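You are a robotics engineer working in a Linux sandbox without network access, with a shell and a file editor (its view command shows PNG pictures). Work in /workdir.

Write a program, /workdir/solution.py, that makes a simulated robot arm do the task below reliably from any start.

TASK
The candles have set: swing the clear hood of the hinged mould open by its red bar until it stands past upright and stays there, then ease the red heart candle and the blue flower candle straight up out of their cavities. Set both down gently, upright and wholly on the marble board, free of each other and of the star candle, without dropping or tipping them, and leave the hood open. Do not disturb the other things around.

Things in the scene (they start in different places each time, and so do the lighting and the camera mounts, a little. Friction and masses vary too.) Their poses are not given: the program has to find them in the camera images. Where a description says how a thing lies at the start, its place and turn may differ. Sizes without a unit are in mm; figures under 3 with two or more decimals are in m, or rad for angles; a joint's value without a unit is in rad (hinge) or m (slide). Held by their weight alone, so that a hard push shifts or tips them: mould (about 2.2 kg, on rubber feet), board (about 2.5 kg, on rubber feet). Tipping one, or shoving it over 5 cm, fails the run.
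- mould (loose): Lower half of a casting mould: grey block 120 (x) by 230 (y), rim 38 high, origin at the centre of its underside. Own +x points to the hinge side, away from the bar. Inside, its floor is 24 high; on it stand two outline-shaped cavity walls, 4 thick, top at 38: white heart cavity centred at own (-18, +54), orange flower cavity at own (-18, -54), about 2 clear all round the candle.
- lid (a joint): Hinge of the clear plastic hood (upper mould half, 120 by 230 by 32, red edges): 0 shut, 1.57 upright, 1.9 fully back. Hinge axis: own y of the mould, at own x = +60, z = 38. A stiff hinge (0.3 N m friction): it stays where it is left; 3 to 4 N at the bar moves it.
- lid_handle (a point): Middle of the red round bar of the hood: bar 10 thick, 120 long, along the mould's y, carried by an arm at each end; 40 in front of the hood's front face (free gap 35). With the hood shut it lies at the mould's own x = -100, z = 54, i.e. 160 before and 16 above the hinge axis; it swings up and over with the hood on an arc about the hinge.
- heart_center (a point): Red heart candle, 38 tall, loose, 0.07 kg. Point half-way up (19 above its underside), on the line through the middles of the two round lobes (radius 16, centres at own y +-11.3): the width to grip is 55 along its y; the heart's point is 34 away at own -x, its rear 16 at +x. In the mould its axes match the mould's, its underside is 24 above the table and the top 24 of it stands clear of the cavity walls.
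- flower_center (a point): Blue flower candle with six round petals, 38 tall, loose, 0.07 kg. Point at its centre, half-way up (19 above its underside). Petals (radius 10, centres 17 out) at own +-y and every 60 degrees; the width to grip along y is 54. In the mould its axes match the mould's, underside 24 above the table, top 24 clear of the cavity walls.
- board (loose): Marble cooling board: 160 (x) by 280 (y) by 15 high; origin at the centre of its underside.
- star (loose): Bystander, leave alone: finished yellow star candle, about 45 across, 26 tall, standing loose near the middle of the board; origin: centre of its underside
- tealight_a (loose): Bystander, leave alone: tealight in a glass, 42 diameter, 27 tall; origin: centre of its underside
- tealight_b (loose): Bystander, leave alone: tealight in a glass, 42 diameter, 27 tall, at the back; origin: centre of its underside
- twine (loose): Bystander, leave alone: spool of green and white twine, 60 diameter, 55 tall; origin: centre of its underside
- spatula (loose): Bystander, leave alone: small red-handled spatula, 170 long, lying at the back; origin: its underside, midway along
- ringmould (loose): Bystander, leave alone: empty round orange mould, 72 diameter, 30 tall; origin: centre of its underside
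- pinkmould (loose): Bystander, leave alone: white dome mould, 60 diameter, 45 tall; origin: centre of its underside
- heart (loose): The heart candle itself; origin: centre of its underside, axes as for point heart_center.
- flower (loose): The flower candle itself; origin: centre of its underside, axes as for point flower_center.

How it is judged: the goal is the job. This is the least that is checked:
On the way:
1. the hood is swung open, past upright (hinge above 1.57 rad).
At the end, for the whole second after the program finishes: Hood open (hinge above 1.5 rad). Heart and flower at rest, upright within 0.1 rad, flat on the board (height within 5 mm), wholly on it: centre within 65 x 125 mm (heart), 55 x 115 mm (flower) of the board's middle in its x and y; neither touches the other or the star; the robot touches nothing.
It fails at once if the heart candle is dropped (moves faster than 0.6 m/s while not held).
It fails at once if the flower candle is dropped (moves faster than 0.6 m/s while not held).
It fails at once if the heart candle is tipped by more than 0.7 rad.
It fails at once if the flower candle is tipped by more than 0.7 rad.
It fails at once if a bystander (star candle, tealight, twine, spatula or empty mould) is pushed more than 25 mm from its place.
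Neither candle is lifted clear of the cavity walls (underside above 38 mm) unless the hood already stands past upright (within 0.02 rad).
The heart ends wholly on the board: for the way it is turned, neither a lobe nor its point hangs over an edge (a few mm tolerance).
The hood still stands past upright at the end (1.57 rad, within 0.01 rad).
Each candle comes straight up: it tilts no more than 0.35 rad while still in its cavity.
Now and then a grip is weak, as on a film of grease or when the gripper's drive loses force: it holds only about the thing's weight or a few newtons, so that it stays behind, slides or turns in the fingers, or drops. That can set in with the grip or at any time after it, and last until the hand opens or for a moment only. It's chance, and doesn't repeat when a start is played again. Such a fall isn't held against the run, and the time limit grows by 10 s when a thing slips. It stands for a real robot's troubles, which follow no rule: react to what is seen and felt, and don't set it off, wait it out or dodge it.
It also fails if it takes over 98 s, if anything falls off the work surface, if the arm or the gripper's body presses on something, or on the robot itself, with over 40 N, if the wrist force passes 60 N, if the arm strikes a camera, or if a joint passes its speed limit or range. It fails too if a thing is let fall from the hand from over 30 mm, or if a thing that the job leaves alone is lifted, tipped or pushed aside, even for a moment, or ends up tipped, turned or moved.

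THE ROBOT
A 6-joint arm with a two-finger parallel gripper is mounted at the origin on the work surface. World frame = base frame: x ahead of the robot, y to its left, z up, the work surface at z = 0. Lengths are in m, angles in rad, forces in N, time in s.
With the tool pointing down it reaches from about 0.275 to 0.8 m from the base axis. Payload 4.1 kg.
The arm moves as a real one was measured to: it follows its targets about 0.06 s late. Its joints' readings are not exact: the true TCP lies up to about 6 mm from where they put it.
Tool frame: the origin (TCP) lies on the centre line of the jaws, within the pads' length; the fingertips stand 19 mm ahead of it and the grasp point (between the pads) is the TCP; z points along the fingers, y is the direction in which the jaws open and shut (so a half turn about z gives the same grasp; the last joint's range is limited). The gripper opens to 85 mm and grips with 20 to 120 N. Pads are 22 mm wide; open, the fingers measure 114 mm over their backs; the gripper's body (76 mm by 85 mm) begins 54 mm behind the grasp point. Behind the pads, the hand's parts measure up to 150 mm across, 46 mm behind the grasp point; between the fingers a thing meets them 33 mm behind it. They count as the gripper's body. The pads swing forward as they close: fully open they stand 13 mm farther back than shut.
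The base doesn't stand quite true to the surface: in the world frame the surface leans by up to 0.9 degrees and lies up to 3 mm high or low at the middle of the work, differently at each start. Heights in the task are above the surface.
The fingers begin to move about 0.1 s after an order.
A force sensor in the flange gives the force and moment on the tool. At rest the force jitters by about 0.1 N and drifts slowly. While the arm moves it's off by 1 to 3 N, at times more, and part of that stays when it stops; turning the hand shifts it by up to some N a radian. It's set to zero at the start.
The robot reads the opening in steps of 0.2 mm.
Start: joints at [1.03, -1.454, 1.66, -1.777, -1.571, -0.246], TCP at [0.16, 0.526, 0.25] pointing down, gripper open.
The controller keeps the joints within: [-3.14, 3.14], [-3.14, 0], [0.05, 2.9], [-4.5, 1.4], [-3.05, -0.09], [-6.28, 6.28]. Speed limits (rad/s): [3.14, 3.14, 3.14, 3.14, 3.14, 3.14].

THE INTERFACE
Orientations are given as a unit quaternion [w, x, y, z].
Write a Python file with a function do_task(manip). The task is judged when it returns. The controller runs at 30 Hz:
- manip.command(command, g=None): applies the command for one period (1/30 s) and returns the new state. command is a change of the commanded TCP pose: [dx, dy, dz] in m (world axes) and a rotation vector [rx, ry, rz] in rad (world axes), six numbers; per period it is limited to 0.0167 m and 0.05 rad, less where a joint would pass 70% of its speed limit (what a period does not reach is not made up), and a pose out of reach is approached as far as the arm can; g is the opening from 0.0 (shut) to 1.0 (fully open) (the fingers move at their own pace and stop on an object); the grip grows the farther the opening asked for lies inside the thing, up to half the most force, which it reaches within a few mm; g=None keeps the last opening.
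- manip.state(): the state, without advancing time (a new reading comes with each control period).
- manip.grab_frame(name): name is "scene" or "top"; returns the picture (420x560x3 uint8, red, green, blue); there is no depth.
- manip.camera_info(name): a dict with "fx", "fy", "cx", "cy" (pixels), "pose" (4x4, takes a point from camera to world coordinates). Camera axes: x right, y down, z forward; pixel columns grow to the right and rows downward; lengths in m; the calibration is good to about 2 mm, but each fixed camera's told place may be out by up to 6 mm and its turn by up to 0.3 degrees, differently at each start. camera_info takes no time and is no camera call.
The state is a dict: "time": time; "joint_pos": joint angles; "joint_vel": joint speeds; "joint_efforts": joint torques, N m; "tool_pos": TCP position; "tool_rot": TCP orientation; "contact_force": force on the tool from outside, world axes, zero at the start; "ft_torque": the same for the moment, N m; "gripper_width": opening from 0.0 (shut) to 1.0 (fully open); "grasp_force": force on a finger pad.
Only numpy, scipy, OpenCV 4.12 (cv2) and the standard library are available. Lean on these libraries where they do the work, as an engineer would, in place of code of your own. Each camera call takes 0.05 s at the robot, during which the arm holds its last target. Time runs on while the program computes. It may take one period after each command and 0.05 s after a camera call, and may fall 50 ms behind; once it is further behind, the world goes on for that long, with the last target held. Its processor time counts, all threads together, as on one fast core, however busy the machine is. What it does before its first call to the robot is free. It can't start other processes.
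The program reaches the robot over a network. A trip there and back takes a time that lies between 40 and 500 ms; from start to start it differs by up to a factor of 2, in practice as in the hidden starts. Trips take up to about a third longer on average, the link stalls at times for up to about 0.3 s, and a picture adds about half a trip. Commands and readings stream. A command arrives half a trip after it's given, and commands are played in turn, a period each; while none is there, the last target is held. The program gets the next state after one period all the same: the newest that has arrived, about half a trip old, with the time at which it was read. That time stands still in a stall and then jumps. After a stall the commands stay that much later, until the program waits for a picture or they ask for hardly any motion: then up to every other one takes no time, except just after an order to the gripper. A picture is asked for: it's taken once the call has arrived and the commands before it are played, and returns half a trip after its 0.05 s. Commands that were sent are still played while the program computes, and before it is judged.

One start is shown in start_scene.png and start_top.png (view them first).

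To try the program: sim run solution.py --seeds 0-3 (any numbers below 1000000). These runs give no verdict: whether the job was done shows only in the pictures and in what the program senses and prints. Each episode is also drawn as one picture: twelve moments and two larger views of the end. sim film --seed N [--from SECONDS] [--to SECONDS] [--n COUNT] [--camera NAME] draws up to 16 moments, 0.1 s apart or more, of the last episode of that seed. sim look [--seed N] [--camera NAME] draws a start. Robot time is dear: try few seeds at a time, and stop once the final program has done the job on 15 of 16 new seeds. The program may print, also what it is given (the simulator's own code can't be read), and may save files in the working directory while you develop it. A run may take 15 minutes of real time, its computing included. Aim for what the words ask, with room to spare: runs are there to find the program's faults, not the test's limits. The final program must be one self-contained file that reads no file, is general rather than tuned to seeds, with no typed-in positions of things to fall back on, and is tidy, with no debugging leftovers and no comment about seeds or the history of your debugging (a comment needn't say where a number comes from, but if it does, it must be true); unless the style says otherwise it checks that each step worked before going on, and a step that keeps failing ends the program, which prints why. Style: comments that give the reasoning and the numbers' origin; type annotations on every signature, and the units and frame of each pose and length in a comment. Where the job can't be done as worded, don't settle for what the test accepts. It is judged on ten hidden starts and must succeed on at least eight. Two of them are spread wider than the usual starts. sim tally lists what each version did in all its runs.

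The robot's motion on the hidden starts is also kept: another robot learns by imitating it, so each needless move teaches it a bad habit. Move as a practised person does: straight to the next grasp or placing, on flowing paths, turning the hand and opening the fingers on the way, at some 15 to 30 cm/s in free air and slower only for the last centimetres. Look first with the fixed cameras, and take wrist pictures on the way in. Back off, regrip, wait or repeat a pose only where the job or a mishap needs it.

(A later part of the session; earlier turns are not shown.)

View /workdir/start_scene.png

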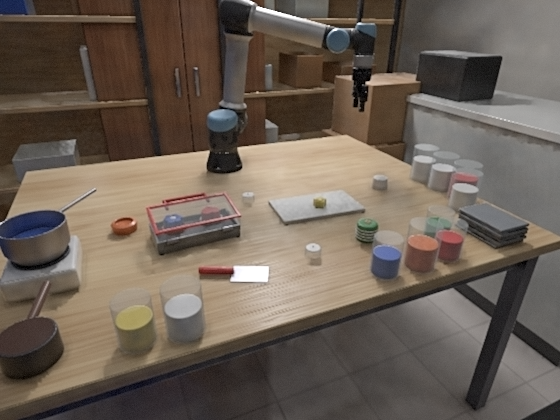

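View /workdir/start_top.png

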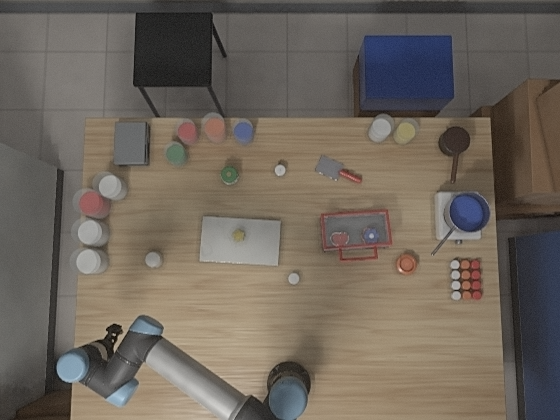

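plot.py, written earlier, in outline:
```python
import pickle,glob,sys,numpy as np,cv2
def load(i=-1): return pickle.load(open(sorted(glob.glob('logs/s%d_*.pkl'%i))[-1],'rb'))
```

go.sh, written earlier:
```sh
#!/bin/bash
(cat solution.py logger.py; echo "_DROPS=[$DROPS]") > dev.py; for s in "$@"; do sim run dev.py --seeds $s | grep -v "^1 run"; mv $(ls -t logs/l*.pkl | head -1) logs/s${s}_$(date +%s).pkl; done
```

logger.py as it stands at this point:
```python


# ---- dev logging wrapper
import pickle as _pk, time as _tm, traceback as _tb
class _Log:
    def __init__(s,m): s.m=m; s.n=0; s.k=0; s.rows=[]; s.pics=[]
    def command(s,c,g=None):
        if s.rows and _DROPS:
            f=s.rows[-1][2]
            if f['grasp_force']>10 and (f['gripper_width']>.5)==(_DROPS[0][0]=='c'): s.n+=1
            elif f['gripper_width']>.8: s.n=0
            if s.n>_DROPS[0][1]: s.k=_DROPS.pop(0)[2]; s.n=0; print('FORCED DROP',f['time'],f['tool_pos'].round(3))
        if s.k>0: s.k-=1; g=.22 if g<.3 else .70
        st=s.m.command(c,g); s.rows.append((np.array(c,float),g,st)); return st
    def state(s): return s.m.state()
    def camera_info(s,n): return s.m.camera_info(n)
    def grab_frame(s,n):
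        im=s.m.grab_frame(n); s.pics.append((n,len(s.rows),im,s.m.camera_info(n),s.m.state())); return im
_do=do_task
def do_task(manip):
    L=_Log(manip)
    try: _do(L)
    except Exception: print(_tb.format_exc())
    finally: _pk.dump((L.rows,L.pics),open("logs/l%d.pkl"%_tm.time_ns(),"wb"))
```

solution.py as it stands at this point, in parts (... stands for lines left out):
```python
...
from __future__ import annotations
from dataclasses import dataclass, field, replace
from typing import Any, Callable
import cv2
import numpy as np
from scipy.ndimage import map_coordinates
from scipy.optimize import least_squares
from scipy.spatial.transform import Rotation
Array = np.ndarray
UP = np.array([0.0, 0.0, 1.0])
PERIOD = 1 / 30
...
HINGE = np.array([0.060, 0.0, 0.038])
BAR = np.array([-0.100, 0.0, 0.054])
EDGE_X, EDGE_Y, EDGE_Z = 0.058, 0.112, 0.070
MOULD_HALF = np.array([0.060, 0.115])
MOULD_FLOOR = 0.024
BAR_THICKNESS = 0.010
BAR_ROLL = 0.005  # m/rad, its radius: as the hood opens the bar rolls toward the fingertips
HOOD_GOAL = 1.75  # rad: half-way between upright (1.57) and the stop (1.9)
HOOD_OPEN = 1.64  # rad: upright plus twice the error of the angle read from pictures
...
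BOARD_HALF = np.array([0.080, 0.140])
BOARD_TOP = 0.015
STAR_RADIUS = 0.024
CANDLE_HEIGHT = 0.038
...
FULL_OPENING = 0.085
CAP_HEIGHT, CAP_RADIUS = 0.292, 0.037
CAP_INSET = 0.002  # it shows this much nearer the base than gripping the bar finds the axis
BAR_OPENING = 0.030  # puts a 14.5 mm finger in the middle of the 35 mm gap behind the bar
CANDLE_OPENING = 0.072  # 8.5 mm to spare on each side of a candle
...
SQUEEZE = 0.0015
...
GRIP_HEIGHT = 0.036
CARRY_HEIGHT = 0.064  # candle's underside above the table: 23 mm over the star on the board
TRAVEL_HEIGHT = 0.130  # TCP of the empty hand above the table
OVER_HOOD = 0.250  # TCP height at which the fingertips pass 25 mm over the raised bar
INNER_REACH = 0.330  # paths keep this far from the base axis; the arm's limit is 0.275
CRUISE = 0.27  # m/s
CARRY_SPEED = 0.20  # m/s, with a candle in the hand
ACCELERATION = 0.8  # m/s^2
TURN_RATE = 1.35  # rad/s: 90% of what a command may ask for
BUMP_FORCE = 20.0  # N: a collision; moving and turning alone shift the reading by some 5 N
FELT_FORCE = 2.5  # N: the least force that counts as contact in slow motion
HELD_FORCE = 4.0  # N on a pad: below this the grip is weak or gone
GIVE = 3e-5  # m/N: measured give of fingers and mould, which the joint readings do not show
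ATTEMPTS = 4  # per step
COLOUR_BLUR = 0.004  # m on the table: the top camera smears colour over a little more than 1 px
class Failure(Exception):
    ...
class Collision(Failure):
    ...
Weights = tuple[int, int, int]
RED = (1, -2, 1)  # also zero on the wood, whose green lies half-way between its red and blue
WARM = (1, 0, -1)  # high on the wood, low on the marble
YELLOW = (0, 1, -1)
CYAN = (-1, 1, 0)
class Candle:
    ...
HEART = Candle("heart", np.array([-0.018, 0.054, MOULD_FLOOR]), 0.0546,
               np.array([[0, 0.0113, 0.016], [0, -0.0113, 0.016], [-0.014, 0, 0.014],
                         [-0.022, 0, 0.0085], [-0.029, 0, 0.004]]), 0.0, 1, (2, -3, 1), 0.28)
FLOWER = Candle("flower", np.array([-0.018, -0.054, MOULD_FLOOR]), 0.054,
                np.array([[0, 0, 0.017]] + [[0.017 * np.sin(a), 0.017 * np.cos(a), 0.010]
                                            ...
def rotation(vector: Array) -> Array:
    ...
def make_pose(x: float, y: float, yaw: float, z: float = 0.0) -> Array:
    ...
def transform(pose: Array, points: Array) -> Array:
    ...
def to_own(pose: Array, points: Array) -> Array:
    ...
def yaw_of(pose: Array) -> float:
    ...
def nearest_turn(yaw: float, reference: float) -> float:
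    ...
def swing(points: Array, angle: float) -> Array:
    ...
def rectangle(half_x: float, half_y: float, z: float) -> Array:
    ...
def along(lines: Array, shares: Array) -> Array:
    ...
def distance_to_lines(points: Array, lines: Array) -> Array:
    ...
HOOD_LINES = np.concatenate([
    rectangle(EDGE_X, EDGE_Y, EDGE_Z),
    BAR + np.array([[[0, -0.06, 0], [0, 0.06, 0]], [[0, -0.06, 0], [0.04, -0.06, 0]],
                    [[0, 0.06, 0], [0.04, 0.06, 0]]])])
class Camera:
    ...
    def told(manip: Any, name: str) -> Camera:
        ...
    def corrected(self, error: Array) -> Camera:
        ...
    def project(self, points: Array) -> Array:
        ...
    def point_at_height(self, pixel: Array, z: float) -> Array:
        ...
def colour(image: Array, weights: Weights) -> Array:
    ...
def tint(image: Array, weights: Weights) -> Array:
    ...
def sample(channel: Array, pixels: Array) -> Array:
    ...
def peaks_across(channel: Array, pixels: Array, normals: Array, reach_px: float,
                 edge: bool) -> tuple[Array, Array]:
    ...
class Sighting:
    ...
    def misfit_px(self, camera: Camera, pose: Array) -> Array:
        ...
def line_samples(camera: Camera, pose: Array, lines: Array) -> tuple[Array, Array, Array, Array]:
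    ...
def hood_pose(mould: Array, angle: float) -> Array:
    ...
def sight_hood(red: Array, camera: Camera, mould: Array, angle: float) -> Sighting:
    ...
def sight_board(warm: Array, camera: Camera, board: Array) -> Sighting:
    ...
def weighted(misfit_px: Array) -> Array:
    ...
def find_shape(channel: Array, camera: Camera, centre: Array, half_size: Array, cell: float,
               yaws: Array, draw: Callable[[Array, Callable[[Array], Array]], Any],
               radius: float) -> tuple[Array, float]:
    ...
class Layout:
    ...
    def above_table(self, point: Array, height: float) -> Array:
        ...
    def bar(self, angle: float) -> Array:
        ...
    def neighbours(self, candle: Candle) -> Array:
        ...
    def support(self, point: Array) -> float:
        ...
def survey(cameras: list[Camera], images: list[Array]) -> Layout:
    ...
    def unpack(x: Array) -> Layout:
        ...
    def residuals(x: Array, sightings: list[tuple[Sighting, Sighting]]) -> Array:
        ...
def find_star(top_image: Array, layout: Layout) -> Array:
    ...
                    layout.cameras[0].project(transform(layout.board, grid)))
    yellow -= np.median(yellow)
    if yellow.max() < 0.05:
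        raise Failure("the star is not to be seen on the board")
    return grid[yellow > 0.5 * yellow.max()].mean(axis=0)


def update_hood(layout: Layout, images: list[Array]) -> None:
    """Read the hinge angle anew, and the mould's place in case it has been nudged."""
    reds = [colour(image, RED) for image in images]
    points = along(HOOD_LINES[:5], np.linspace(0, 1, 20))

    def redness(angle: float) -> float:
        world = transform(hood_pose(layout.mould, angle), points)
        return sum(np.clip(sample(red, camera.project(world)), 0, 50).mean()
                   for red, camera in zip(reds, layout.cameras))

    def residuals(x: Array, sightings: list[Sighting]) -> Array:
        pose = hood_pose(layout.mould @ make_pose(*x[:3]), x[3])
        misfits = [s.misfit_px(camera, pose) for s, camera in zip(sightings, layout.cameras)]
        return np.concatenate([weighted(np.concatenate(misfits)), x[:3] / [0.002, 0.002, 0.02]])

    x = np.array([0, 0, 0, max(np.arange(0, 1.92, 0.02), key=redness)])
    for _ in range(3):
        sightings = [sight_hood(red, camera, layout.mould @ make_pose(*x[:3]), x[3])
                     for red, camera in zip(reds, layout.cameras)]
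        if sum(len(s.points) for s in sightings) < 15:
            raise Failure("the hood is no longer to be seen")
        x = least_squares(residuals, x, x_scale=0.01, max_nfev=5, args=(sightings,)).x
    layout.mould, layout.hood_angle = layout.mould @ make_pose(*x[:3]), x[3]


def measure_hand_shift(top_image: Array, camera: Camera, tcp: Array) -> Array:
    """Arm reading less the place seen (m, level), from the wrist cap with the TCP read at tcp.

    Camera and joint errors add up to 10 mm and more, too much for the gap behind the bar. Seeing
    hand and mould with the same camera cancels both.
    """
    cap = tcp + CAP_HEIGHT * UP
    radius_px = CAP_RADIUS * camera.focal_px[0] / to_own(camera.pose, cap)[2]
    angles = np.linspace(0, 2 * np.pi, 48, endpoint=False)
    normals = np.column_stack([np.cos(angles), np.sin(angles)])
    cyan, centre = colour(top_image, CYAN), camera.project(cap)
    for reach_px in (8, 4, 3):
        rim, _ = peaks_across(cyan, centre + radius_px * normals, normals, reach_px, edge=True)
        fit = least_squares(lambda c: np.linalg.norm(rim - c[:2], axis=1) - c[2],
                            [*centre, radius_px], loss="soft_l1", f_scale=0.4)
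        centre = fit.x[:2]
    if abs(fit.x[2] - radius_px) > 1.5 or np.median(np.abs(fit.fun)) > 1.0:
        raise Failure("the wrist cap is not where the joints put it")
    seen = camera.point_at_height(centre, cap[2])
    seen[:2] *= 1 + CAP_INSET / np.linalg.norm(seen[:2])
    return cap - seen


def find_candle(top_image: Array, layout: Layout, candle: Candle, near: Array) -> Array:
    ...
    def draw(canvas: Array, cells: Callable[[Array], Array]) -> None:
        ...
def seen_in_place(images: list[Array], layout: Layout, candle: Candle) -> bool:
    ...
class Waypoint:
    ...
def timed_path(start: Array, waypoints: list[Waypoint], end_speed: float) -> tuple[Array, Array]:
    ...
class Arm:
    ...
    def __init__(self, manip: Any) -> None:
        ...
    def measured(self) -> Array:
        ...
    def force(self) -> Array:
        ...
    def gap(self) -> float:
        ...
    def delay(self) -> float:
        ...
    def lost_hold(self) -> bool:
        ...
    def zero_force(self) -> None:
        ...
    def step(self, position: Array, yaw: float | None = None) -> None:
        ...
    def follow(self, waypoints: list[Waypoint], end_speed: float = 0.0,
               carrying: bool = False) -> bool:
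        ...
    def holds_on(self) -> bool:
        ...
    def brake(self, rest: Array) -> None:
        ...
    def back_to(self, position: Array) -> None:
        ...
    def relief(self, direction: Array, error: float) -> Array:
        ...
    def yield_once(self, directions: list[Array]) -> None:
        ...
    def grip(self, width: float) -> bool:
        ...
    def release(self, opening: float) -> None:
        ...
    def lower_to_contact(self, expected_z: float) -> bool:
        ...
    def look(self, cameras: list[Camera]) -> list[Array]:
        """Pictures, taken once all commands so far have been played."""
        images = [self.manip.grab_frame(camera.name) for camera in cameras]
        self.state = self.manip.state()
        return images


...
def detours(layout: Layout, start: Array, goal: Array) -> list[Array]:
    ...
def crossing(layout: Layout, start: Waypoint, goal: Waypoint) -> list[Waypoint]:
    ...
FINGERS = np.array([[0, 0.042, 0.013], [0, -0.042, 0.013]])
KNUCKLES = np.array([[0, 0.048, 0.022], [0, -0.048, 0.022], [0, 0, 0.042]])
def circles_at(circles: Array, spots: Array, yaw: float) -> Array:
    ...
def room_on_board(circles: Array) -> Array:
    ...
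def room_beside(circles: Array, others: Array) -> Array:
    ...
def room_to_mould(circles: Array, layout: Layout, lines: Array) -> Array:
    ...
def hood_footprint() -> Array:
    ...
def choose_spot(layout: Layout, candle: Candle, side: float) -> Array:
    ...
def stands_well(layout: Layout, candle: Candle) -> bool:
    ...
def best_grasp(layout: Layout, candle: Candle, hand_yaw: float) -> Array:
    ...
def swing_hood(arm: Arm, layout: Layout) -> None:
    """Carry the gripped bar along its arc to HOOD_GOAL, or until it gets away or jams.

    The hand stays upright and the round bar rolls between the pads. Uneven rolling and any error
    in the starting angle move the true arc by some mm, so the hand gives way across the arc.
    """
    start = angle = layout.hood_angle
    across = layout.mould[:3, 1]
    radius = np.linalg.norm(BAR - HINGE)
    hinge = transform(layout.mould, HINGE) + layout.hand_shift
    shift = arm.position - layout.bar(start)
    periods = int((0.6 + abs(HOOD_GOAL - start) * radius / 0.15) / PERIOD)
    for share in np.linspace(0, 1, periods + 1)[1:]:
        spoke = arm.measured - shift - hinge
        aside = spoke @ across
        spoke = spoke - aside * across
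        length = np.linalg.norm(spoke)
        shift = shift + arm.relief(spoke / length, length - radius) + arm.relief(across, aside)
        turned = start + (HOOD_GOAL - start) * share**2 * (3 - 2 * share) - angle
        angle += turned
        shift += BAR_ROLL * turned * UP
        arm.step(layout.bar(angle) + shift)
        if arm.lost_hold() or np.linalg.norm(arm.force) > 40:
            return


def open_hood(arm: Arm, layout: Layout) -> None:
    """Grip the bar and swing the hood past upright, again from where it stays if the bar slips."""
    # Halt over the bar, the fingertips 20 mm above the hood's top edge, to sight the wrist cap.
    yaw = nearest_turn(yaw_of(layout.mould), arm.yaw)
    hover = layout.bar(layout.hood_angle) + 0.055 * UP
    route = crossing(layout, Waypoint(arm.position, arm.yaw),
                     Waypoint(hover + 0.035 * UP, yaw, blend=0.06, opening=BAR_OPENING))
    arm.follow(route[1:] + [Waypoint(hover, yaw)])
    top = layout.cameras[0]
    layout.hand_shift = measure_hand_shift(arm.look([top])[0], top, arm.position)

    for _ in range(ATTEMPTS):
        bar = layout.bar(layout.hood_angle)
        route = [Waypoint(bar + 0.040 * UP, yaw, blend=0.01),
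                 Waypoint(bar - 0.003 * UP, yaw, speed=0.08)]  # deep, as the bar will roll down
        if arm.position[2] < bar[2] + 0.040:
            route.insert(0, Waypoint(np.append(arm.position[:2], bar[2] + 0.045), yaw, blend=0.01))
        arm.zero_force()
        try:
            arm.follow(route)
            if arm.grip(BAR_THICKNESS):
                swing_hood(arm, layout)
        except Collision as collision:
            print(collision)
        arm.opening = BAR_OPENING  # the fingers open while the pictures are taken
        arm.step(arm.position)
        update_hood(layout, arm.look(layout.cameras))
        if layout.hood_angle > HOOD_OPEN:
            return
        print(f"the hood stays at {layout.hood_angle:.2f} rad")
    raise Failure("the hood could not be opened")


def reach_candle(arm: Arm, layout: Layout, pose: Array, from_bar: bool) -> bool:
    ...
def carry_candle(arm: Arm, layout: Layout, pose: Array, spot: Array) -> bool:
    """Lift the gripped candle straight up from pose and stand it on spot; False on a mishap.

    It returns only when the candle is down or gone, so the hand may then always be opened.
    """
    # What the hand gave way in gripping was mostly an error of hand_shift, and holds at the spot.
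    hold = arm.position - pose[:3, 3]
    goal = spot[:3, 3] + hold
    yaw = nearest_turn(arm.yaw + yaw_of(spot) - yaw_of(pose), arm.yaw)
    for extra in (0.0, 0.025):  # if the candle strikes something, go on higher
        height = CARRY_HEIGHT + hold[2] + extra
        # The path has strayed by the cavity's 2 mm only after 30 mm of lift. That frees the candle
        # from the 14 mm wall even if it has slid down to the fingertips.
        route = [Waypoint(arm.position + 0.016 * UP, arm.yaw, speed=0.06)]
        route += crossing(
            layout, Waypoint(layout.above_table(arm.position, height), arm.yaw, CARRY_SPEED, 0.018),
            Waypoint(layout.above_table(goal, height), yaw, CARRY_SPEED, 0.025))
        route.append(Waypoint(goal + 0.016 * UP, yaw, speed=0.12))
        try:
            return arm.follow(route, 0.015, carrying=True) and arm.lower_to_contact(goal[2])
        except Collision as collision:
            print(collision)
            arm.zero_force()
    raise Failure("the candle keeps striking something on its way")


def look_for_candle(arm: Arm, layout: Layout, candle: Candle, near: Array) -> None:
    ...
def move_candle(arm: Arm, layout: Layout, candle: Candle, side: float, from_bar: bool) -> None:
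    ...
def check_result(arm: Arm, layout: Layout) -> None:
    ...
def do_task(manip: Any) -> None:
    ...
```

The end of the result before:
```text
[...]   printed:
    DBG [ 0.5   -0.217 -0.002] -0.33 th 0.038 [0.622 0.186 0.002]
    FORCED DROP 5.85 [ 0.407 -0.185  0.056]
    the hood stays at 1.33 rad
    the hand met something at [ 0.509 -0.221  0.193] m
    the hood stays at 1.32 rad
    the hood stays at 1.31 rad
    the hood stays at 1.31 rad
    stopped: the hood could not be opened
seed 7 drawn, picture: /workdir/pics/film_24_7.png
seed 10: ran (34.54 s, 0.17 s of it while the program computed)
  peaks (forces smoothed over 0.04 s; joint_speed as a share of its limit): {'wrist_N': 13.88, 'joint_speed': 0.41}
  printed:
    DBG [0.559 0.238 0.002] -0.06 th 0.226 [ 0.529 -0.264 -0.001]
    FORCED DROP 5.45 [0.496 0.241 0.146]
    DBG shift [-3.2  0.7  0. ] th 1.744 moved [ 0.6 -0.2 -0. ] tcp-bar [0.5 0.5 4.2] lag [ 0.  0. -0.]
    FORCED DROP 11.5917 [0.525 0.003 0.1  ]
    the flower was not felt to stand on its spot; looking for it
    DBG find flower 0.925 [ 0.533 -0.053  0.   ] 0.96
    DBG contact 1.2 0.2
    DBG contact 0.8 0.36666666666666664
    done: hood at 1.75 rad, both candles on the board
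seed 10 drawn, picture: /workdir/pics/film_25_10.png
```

```bash
cd /workdir; python3 - <<'E'
from plot import *
rows,pics=load(7); out=[]
for k in (3,5,7):
    out.append(np.hstack([pics[k][2][170:290,290:440],pics[k+1][2][150:270,120:270]]))
cv2.imwrite('z2.png',cv2.resize(np.vstack(out),None,fx=4,fy=4,interpolation=cv2.INTER_CUBIC)[...,::-1])
E
python3 plot.py 7
```

View /workdir/z2.png

View /workdir/z.png

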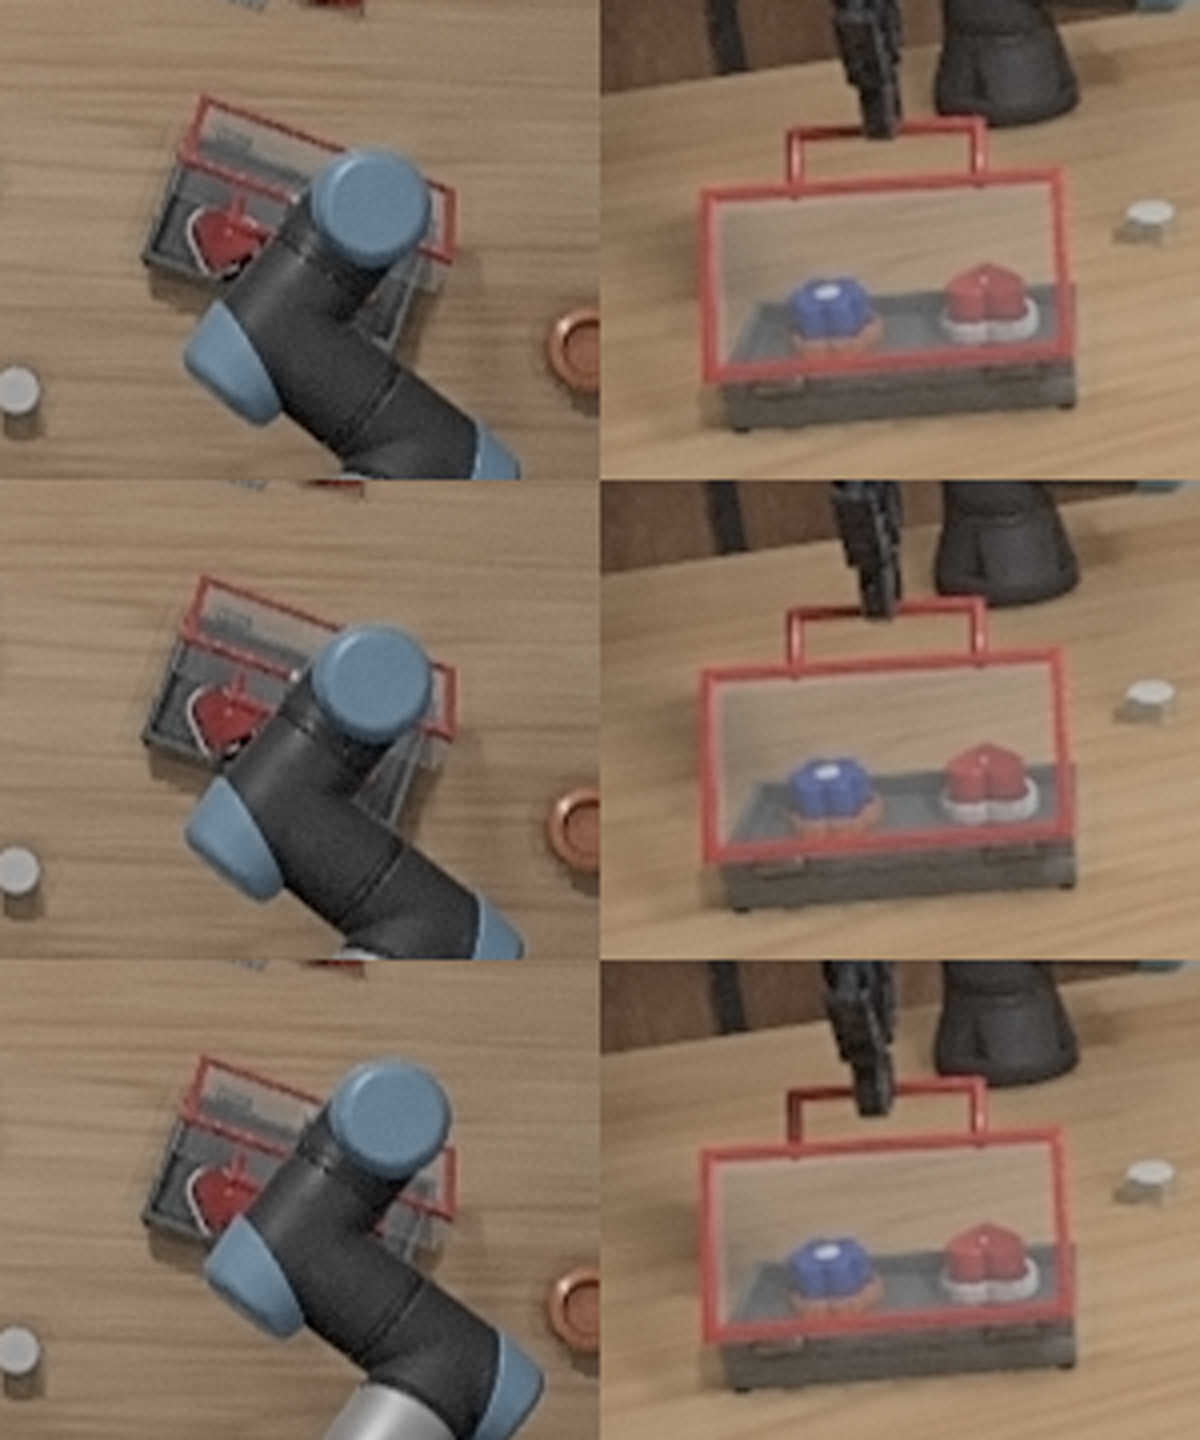

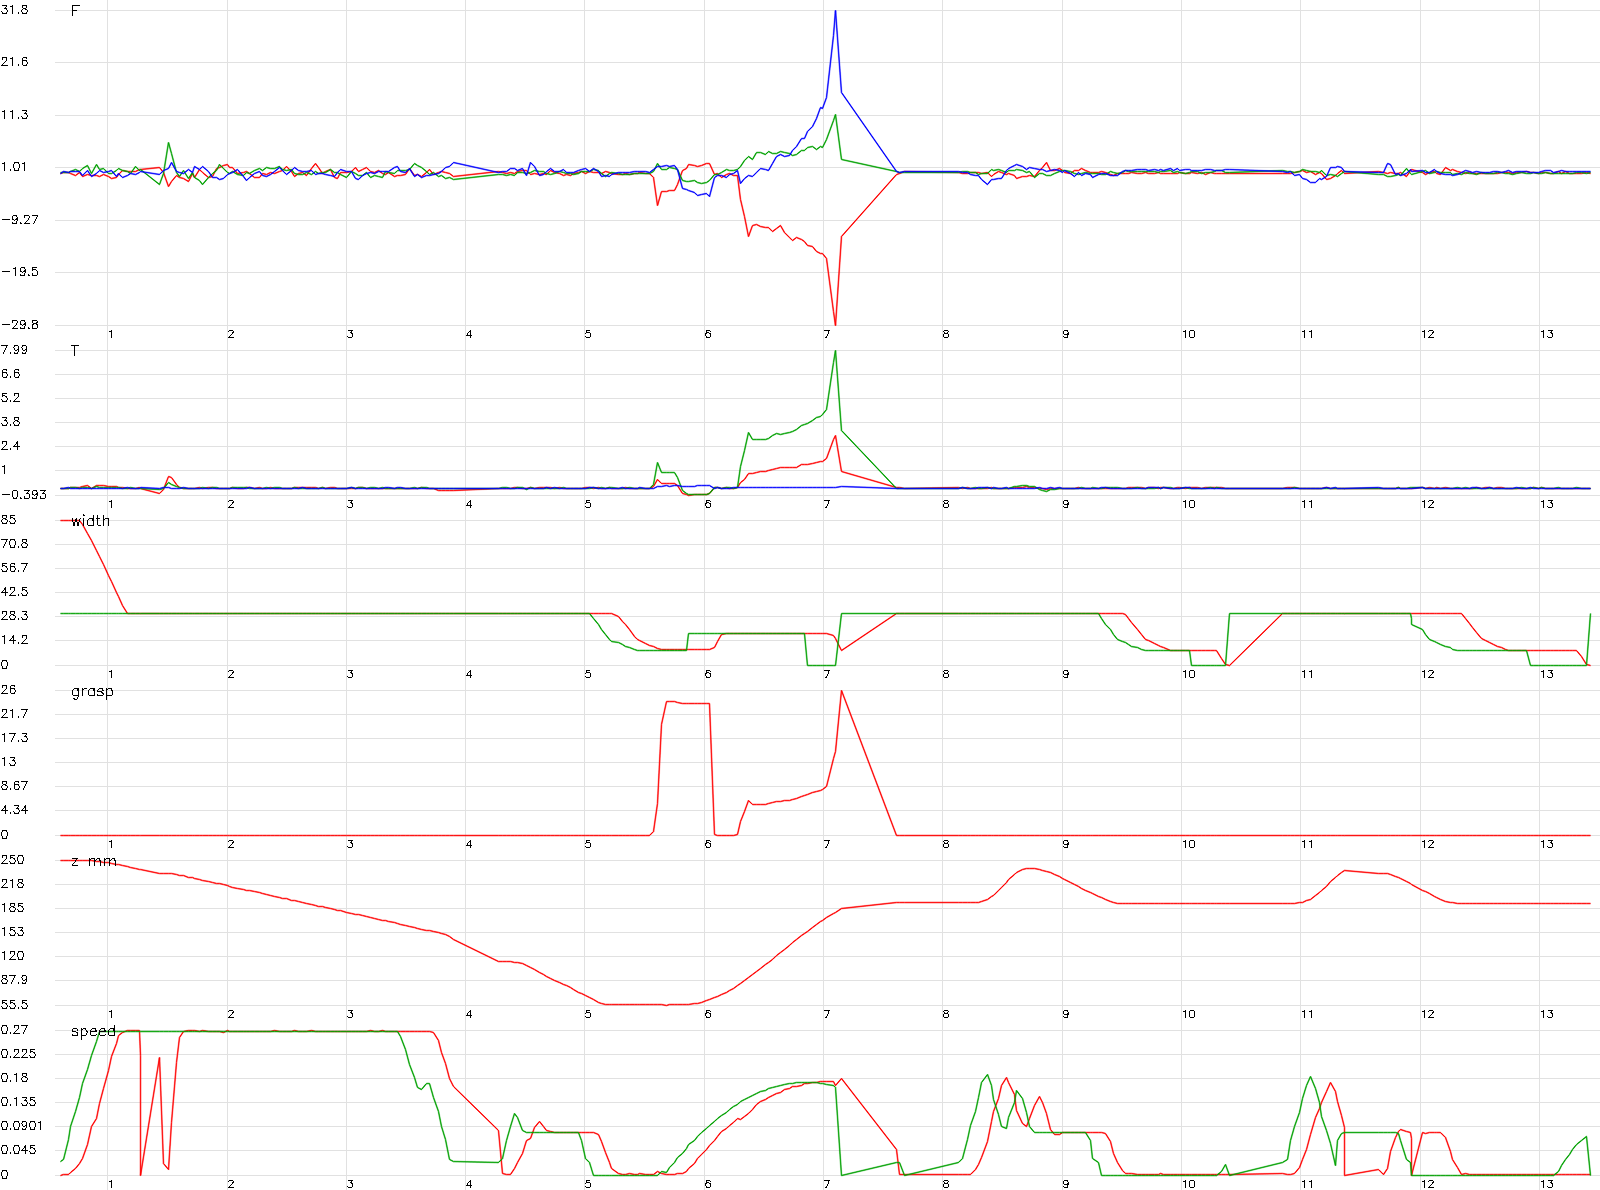

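```bash
cd /workdir; python3 - <<'E'
s=open('solution.py').read()
def rep(a,b):
    global s
    assert s.count(a)==1,(a,s.count(a)); s=s.replace(a,b)
def between(a,b,new):
    global s
    i=s.index(a); j=s.index(b,i) if b else len(s); s=s[:i]+new+s[j:]
between("def update_hood","def measure_hand_shift",'''def update_hood(layout: Layout, images: list[Array]) -> None:
    """Read the hinge angle anew, and the mould's place: a slipping bar can drag it some cm."""
    reds = [colour(image, RED) for image in images]

    # Try a grid of angles and shifts for the one that lays the hood's lines on the most red.
    angles = np.arange(0, 1.93, 0.04)
    shifts = np.stack(np.meshgrid(np.arange(-0.018, 0.049, 0.006), np.arange(-0.012, 0.013, 0.006),
                                  [0.0]), axis=-1).reshape(-1, 3)
    points = along(HOOD_LINES[:5], np.linspace(0, 1, 9)).reshape(-1, 3)
    world = transform(layout.mould,
                      np.array([swing(points, a) for a in angles])[:, None] + shifts[:, None])
    redness = sum(sample(cv2.GaussianBlur(np.clip(red, 0, 50), (0, 0), 1.0), camera.project(world))
                  for red, camera in zip(reds, layout.cameras)).mean(axis=-1)
    best_angle, best_shift = np.unravel_index(np.argmax(redness), redness.shape)
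    coarse = np.append(shifts[best_shift], angles[best_angle])  # x, y, yaw, hinge angle

    def residuals(x: Array, sightings: list[Sighting]) -> Array:
        pose = hood_pose(layout.mould @ make_pose(*x[:3]), x[3])
        misfits = [s.misfit_px(camera, pose) for s, camera in zip(sightings, layout.cameras)]
        return np.concatenate([weighted(np.concatenate(misfits)),
                               (x - coarse) / [0.008, 0.008, 0.03, 0.1]])

    x = coarse
    for _ in range(3):
        sightings = [sight_hood(red, camera, layout.mould @ make_pose(*x[:3]), x[3])
                     for red, camera in zip(reds, layout.cameras)]
        if sum(len(s.points) for s in sightings) < 15:
            raise Failure("the hood is no longer to be seen")
        x = least_squares(residuals, x, x_scale=0.01, max_nfev=5, args=(sightings,)).x
    layout.mould, layout.hood_angle = layout.mould @ make_pose(*x[:3]), x[3]


''')
rep("        self.state = self.manip.state()\n        return images","        self.state = self.manip.state()\n        self.forces = [self.state[\"contact_force\"]]\n        return images")
rep("        if arm.lost_hold() or np.linalg.norm(arm.force) > 40:\n","        if arm.state[\"grasp_force\"] < HELD_FORCE or np.linalg.norm(arm.force) > 35:\n")
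rep("or until it gets away or jams.","or until the grip fades or it jams.")
between("        route = [Waypoint(bar + 0.040","        arm.zero_force()",'''        route = [Waypoint(bar - 0.003 * UP, yaw, speed=0.08)]  # deep, as the bar will roll down
        if np.linalg.norm((arm.position - bar)[:2]) > 0.006 or arm.position[2] > bar[2] + 0.045:
            # Unless the fingers are still round the bar, they come down on it from above.
            route.insert(0, Waypoint(bar + 0.040 * UP, yaw, blend=0.01))
            if arm.position[2] < bar[2] + 0.035:
                route.insert(0, Waypoint(np.append(arm.position[:2], bar[2] + 0.040), yaw, blend=0.01))
''')
open('solution.py','w').write(s)
l=open('logger.py').read()
i=l.index("            if s.n>_DROPS"); j=l.index("s.rows.append")
l=l[:i]+"""            if s.n>_DROPS[0][1]: _,_,s.k,s.w,s.fake=_DROPS.pop(0); s.w=f['gripper_width']*85+s.w; s.n=0; print('FORCED DROP',f['time'],f['tool_pos'].round(3))
        inj=s.k>0 and g is not None and g*85<s.w+5 and not (s.rows[-1][2]['grasp_force']<.02 and g*85<s.w-6 and s.z>12)
        if s.k>0:
            s.k-=1; s.z=s.z+1 if s.rows[-1][2]['grasp_force']<.02 else 0
            if inj: g=s.w/85
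            else: s.k=0
        st=s.m.command(c,g)
        if inj and s.fake and st['grasp_force']>.02: st=dict(st,grasp_force=22.)
        """+l[j:]
l=l.replace("s.k=0;","s.k=0; s.z=0;",1)
open('logger.py','w').write(l)
E
cat > t5.py <<'E'
from solution import *
from plot import load
import sys,time
class M:
    def __init__(s,d): s.d=d
    def camera_info(s,n): return s.d[n+'_info']
for sd in map(int,sys.argv[1:]):
    rows,pics=load(sd); d={p[0]+'_info':p[3] for p in pics}; cams=[Camera.told(M(d),n) for n in('top','scene')]
    L0=survey(cams,[pics[0][2],pics[1][2]]); print(sd,end=': ')
    for k in range(2,len(pics)):
        if pics[k][0]=='scene':
            L=replace(L0); t=time.time(); update_hood(L,[pics[k-1][2],pics[k][2]]); print(round(L.hood_angle,3),(to_own(L0.mould,L.mould[:3,3])*1000).round(1)[:2],round(yaw_of(L.mould)-yaw_of(L0.mould),3),end=' | ')
    print(round(time.time()-t,3))
E
OMP_NUM_THREADS=1 python3 t5.py 0 1 2 3 4 6 7 8 9 10 11
DROPS="('b',6,60,1.0,1),('c',3,60,.75,1)" ./go.sh 7;  DROPS="('b',25,60,1.2,0),('c',48,60,.8,0)" ./go.sh 5
```

```text
0: 1.677 [ 7.3 -0.2] -0.002 | 1.667 [ 8.9 -0.5] -0.003 | 1.665 [ 9.4 -0.5] -0.003 | 1.666 [ 9.  -0.5] -0.003 | 0.053
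1: 1.724 [ 2.5 -0.5] 0.0 | 1.723 [ 2.6 -0.5] -0.001 | 0.053
2: 1.719 [ 3.1 -0.8] 0.008 | 1.71 [ 4.8 -1.3] 0.004 | 0.05
3: 1.724 [ 0.8 -0.2] 0.004 | 1.727 [ 0.4 -0.1] 0.004 | 0.037
4: 1.728 [ 1.6 -0.2] 0.008 | 1.725 [1.3 0.2] 0.004 | 0.041
6: 1.717 [ 4.1 -0.9] 0.008 | 1.722 [ 2.5 -0.5] 0.007 | 0.041
7: 0.922 [29.9 -1.1] -0.005 | 0.936 [29.7 -0.9] -0.007 | 0.937 [29.7 -0.9] -0.008 | 0.937 [29.6 -0.9] -0.007 | 0.039
8: 1.756 [-0.3 -1. ] 0.001 | 1.758 [-0.3 -1.2] 0.002 | 0.043
9: 1.754 [-0.3 -0.7] 0.004 | 1.752 [-0.1 -0.8] 0.007 | 0.039
10: 1.744 [ 0.7 -0.4] 0.003 | 1.747 [-0.1 -0. ] 0.0 | 0.042
11: 1.731 [4.7 1.1] -0.013 | 1.728 [4.7 0.5] -0.005 | 0.043
seed 7: ran (29.52 s, 0.22 s of it while the program computed)
  peaks (forces smoothed over 0.04 s; joint_speed as a share of its limit): {'wrist_N': 11.68, 'joint_speed': 0.44}
  printed:
    DBG [ 0.5   -0.217 -0.002] -0.33 th 0.038 [0.622 0.186 0.002]
    FORCED DROP 5.7583 [ 0.407 -0.184  0.056]
    DBG shift [1.6 1.  0. ] th 1.718 moved [ 0.6 -0.3  0. ] tcp-bar [-0.9  0.4  5.4] lag [0. 0. 0.]
    FORCED DROP 11.0417 [ 0.503 -0.161  0.059]
    DBG contact 5.8 0.43333333333333335
    the heart was not felt to stand on its spot; looking for it
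    DBG find heart 0.984 [0.595 0.237 0.018] -0.28
    DBG contact 2.6 0.26666666666666666
    done: hood at 1.72 rad, both candles on the board
seed 7 drawn, picture: /workdir/pics/film_26_7.png
seed 5: ran (28.42 s, 0.23 s of it while the program computed)
  peaks (forces smoothed over 0.04 s; joint_speed as a share of its limit): {'wrist_N': 12.33, 'joint_speed': 0.42}
  printed:
    DBG [ 0.62  -0.222 -0.003] 0.05 th 0.069 [0.572 0.145 0.001]
    FORCED DROP 6.675 [ 0.542 -0.223  0.111]
    the hood stays at 0.77 rad
    DBG shift [2.5 3.4 0. ] th 1.748 moved [0.9 0.3 0. ] tcp-bar [-0.7  0.6  1.8] lag [-0. -0. -0.]
    FORCED DROP 14.5333 [0.614 0.022 0.1  ]
    DBG contact 1.7 0.16666666666666666
    DBG contact 0.7 0.2
    done: hood at 1.75 rad, both candles on the board
seed 5 drawn, picture: /workdir/pics/film_27_5.png
```

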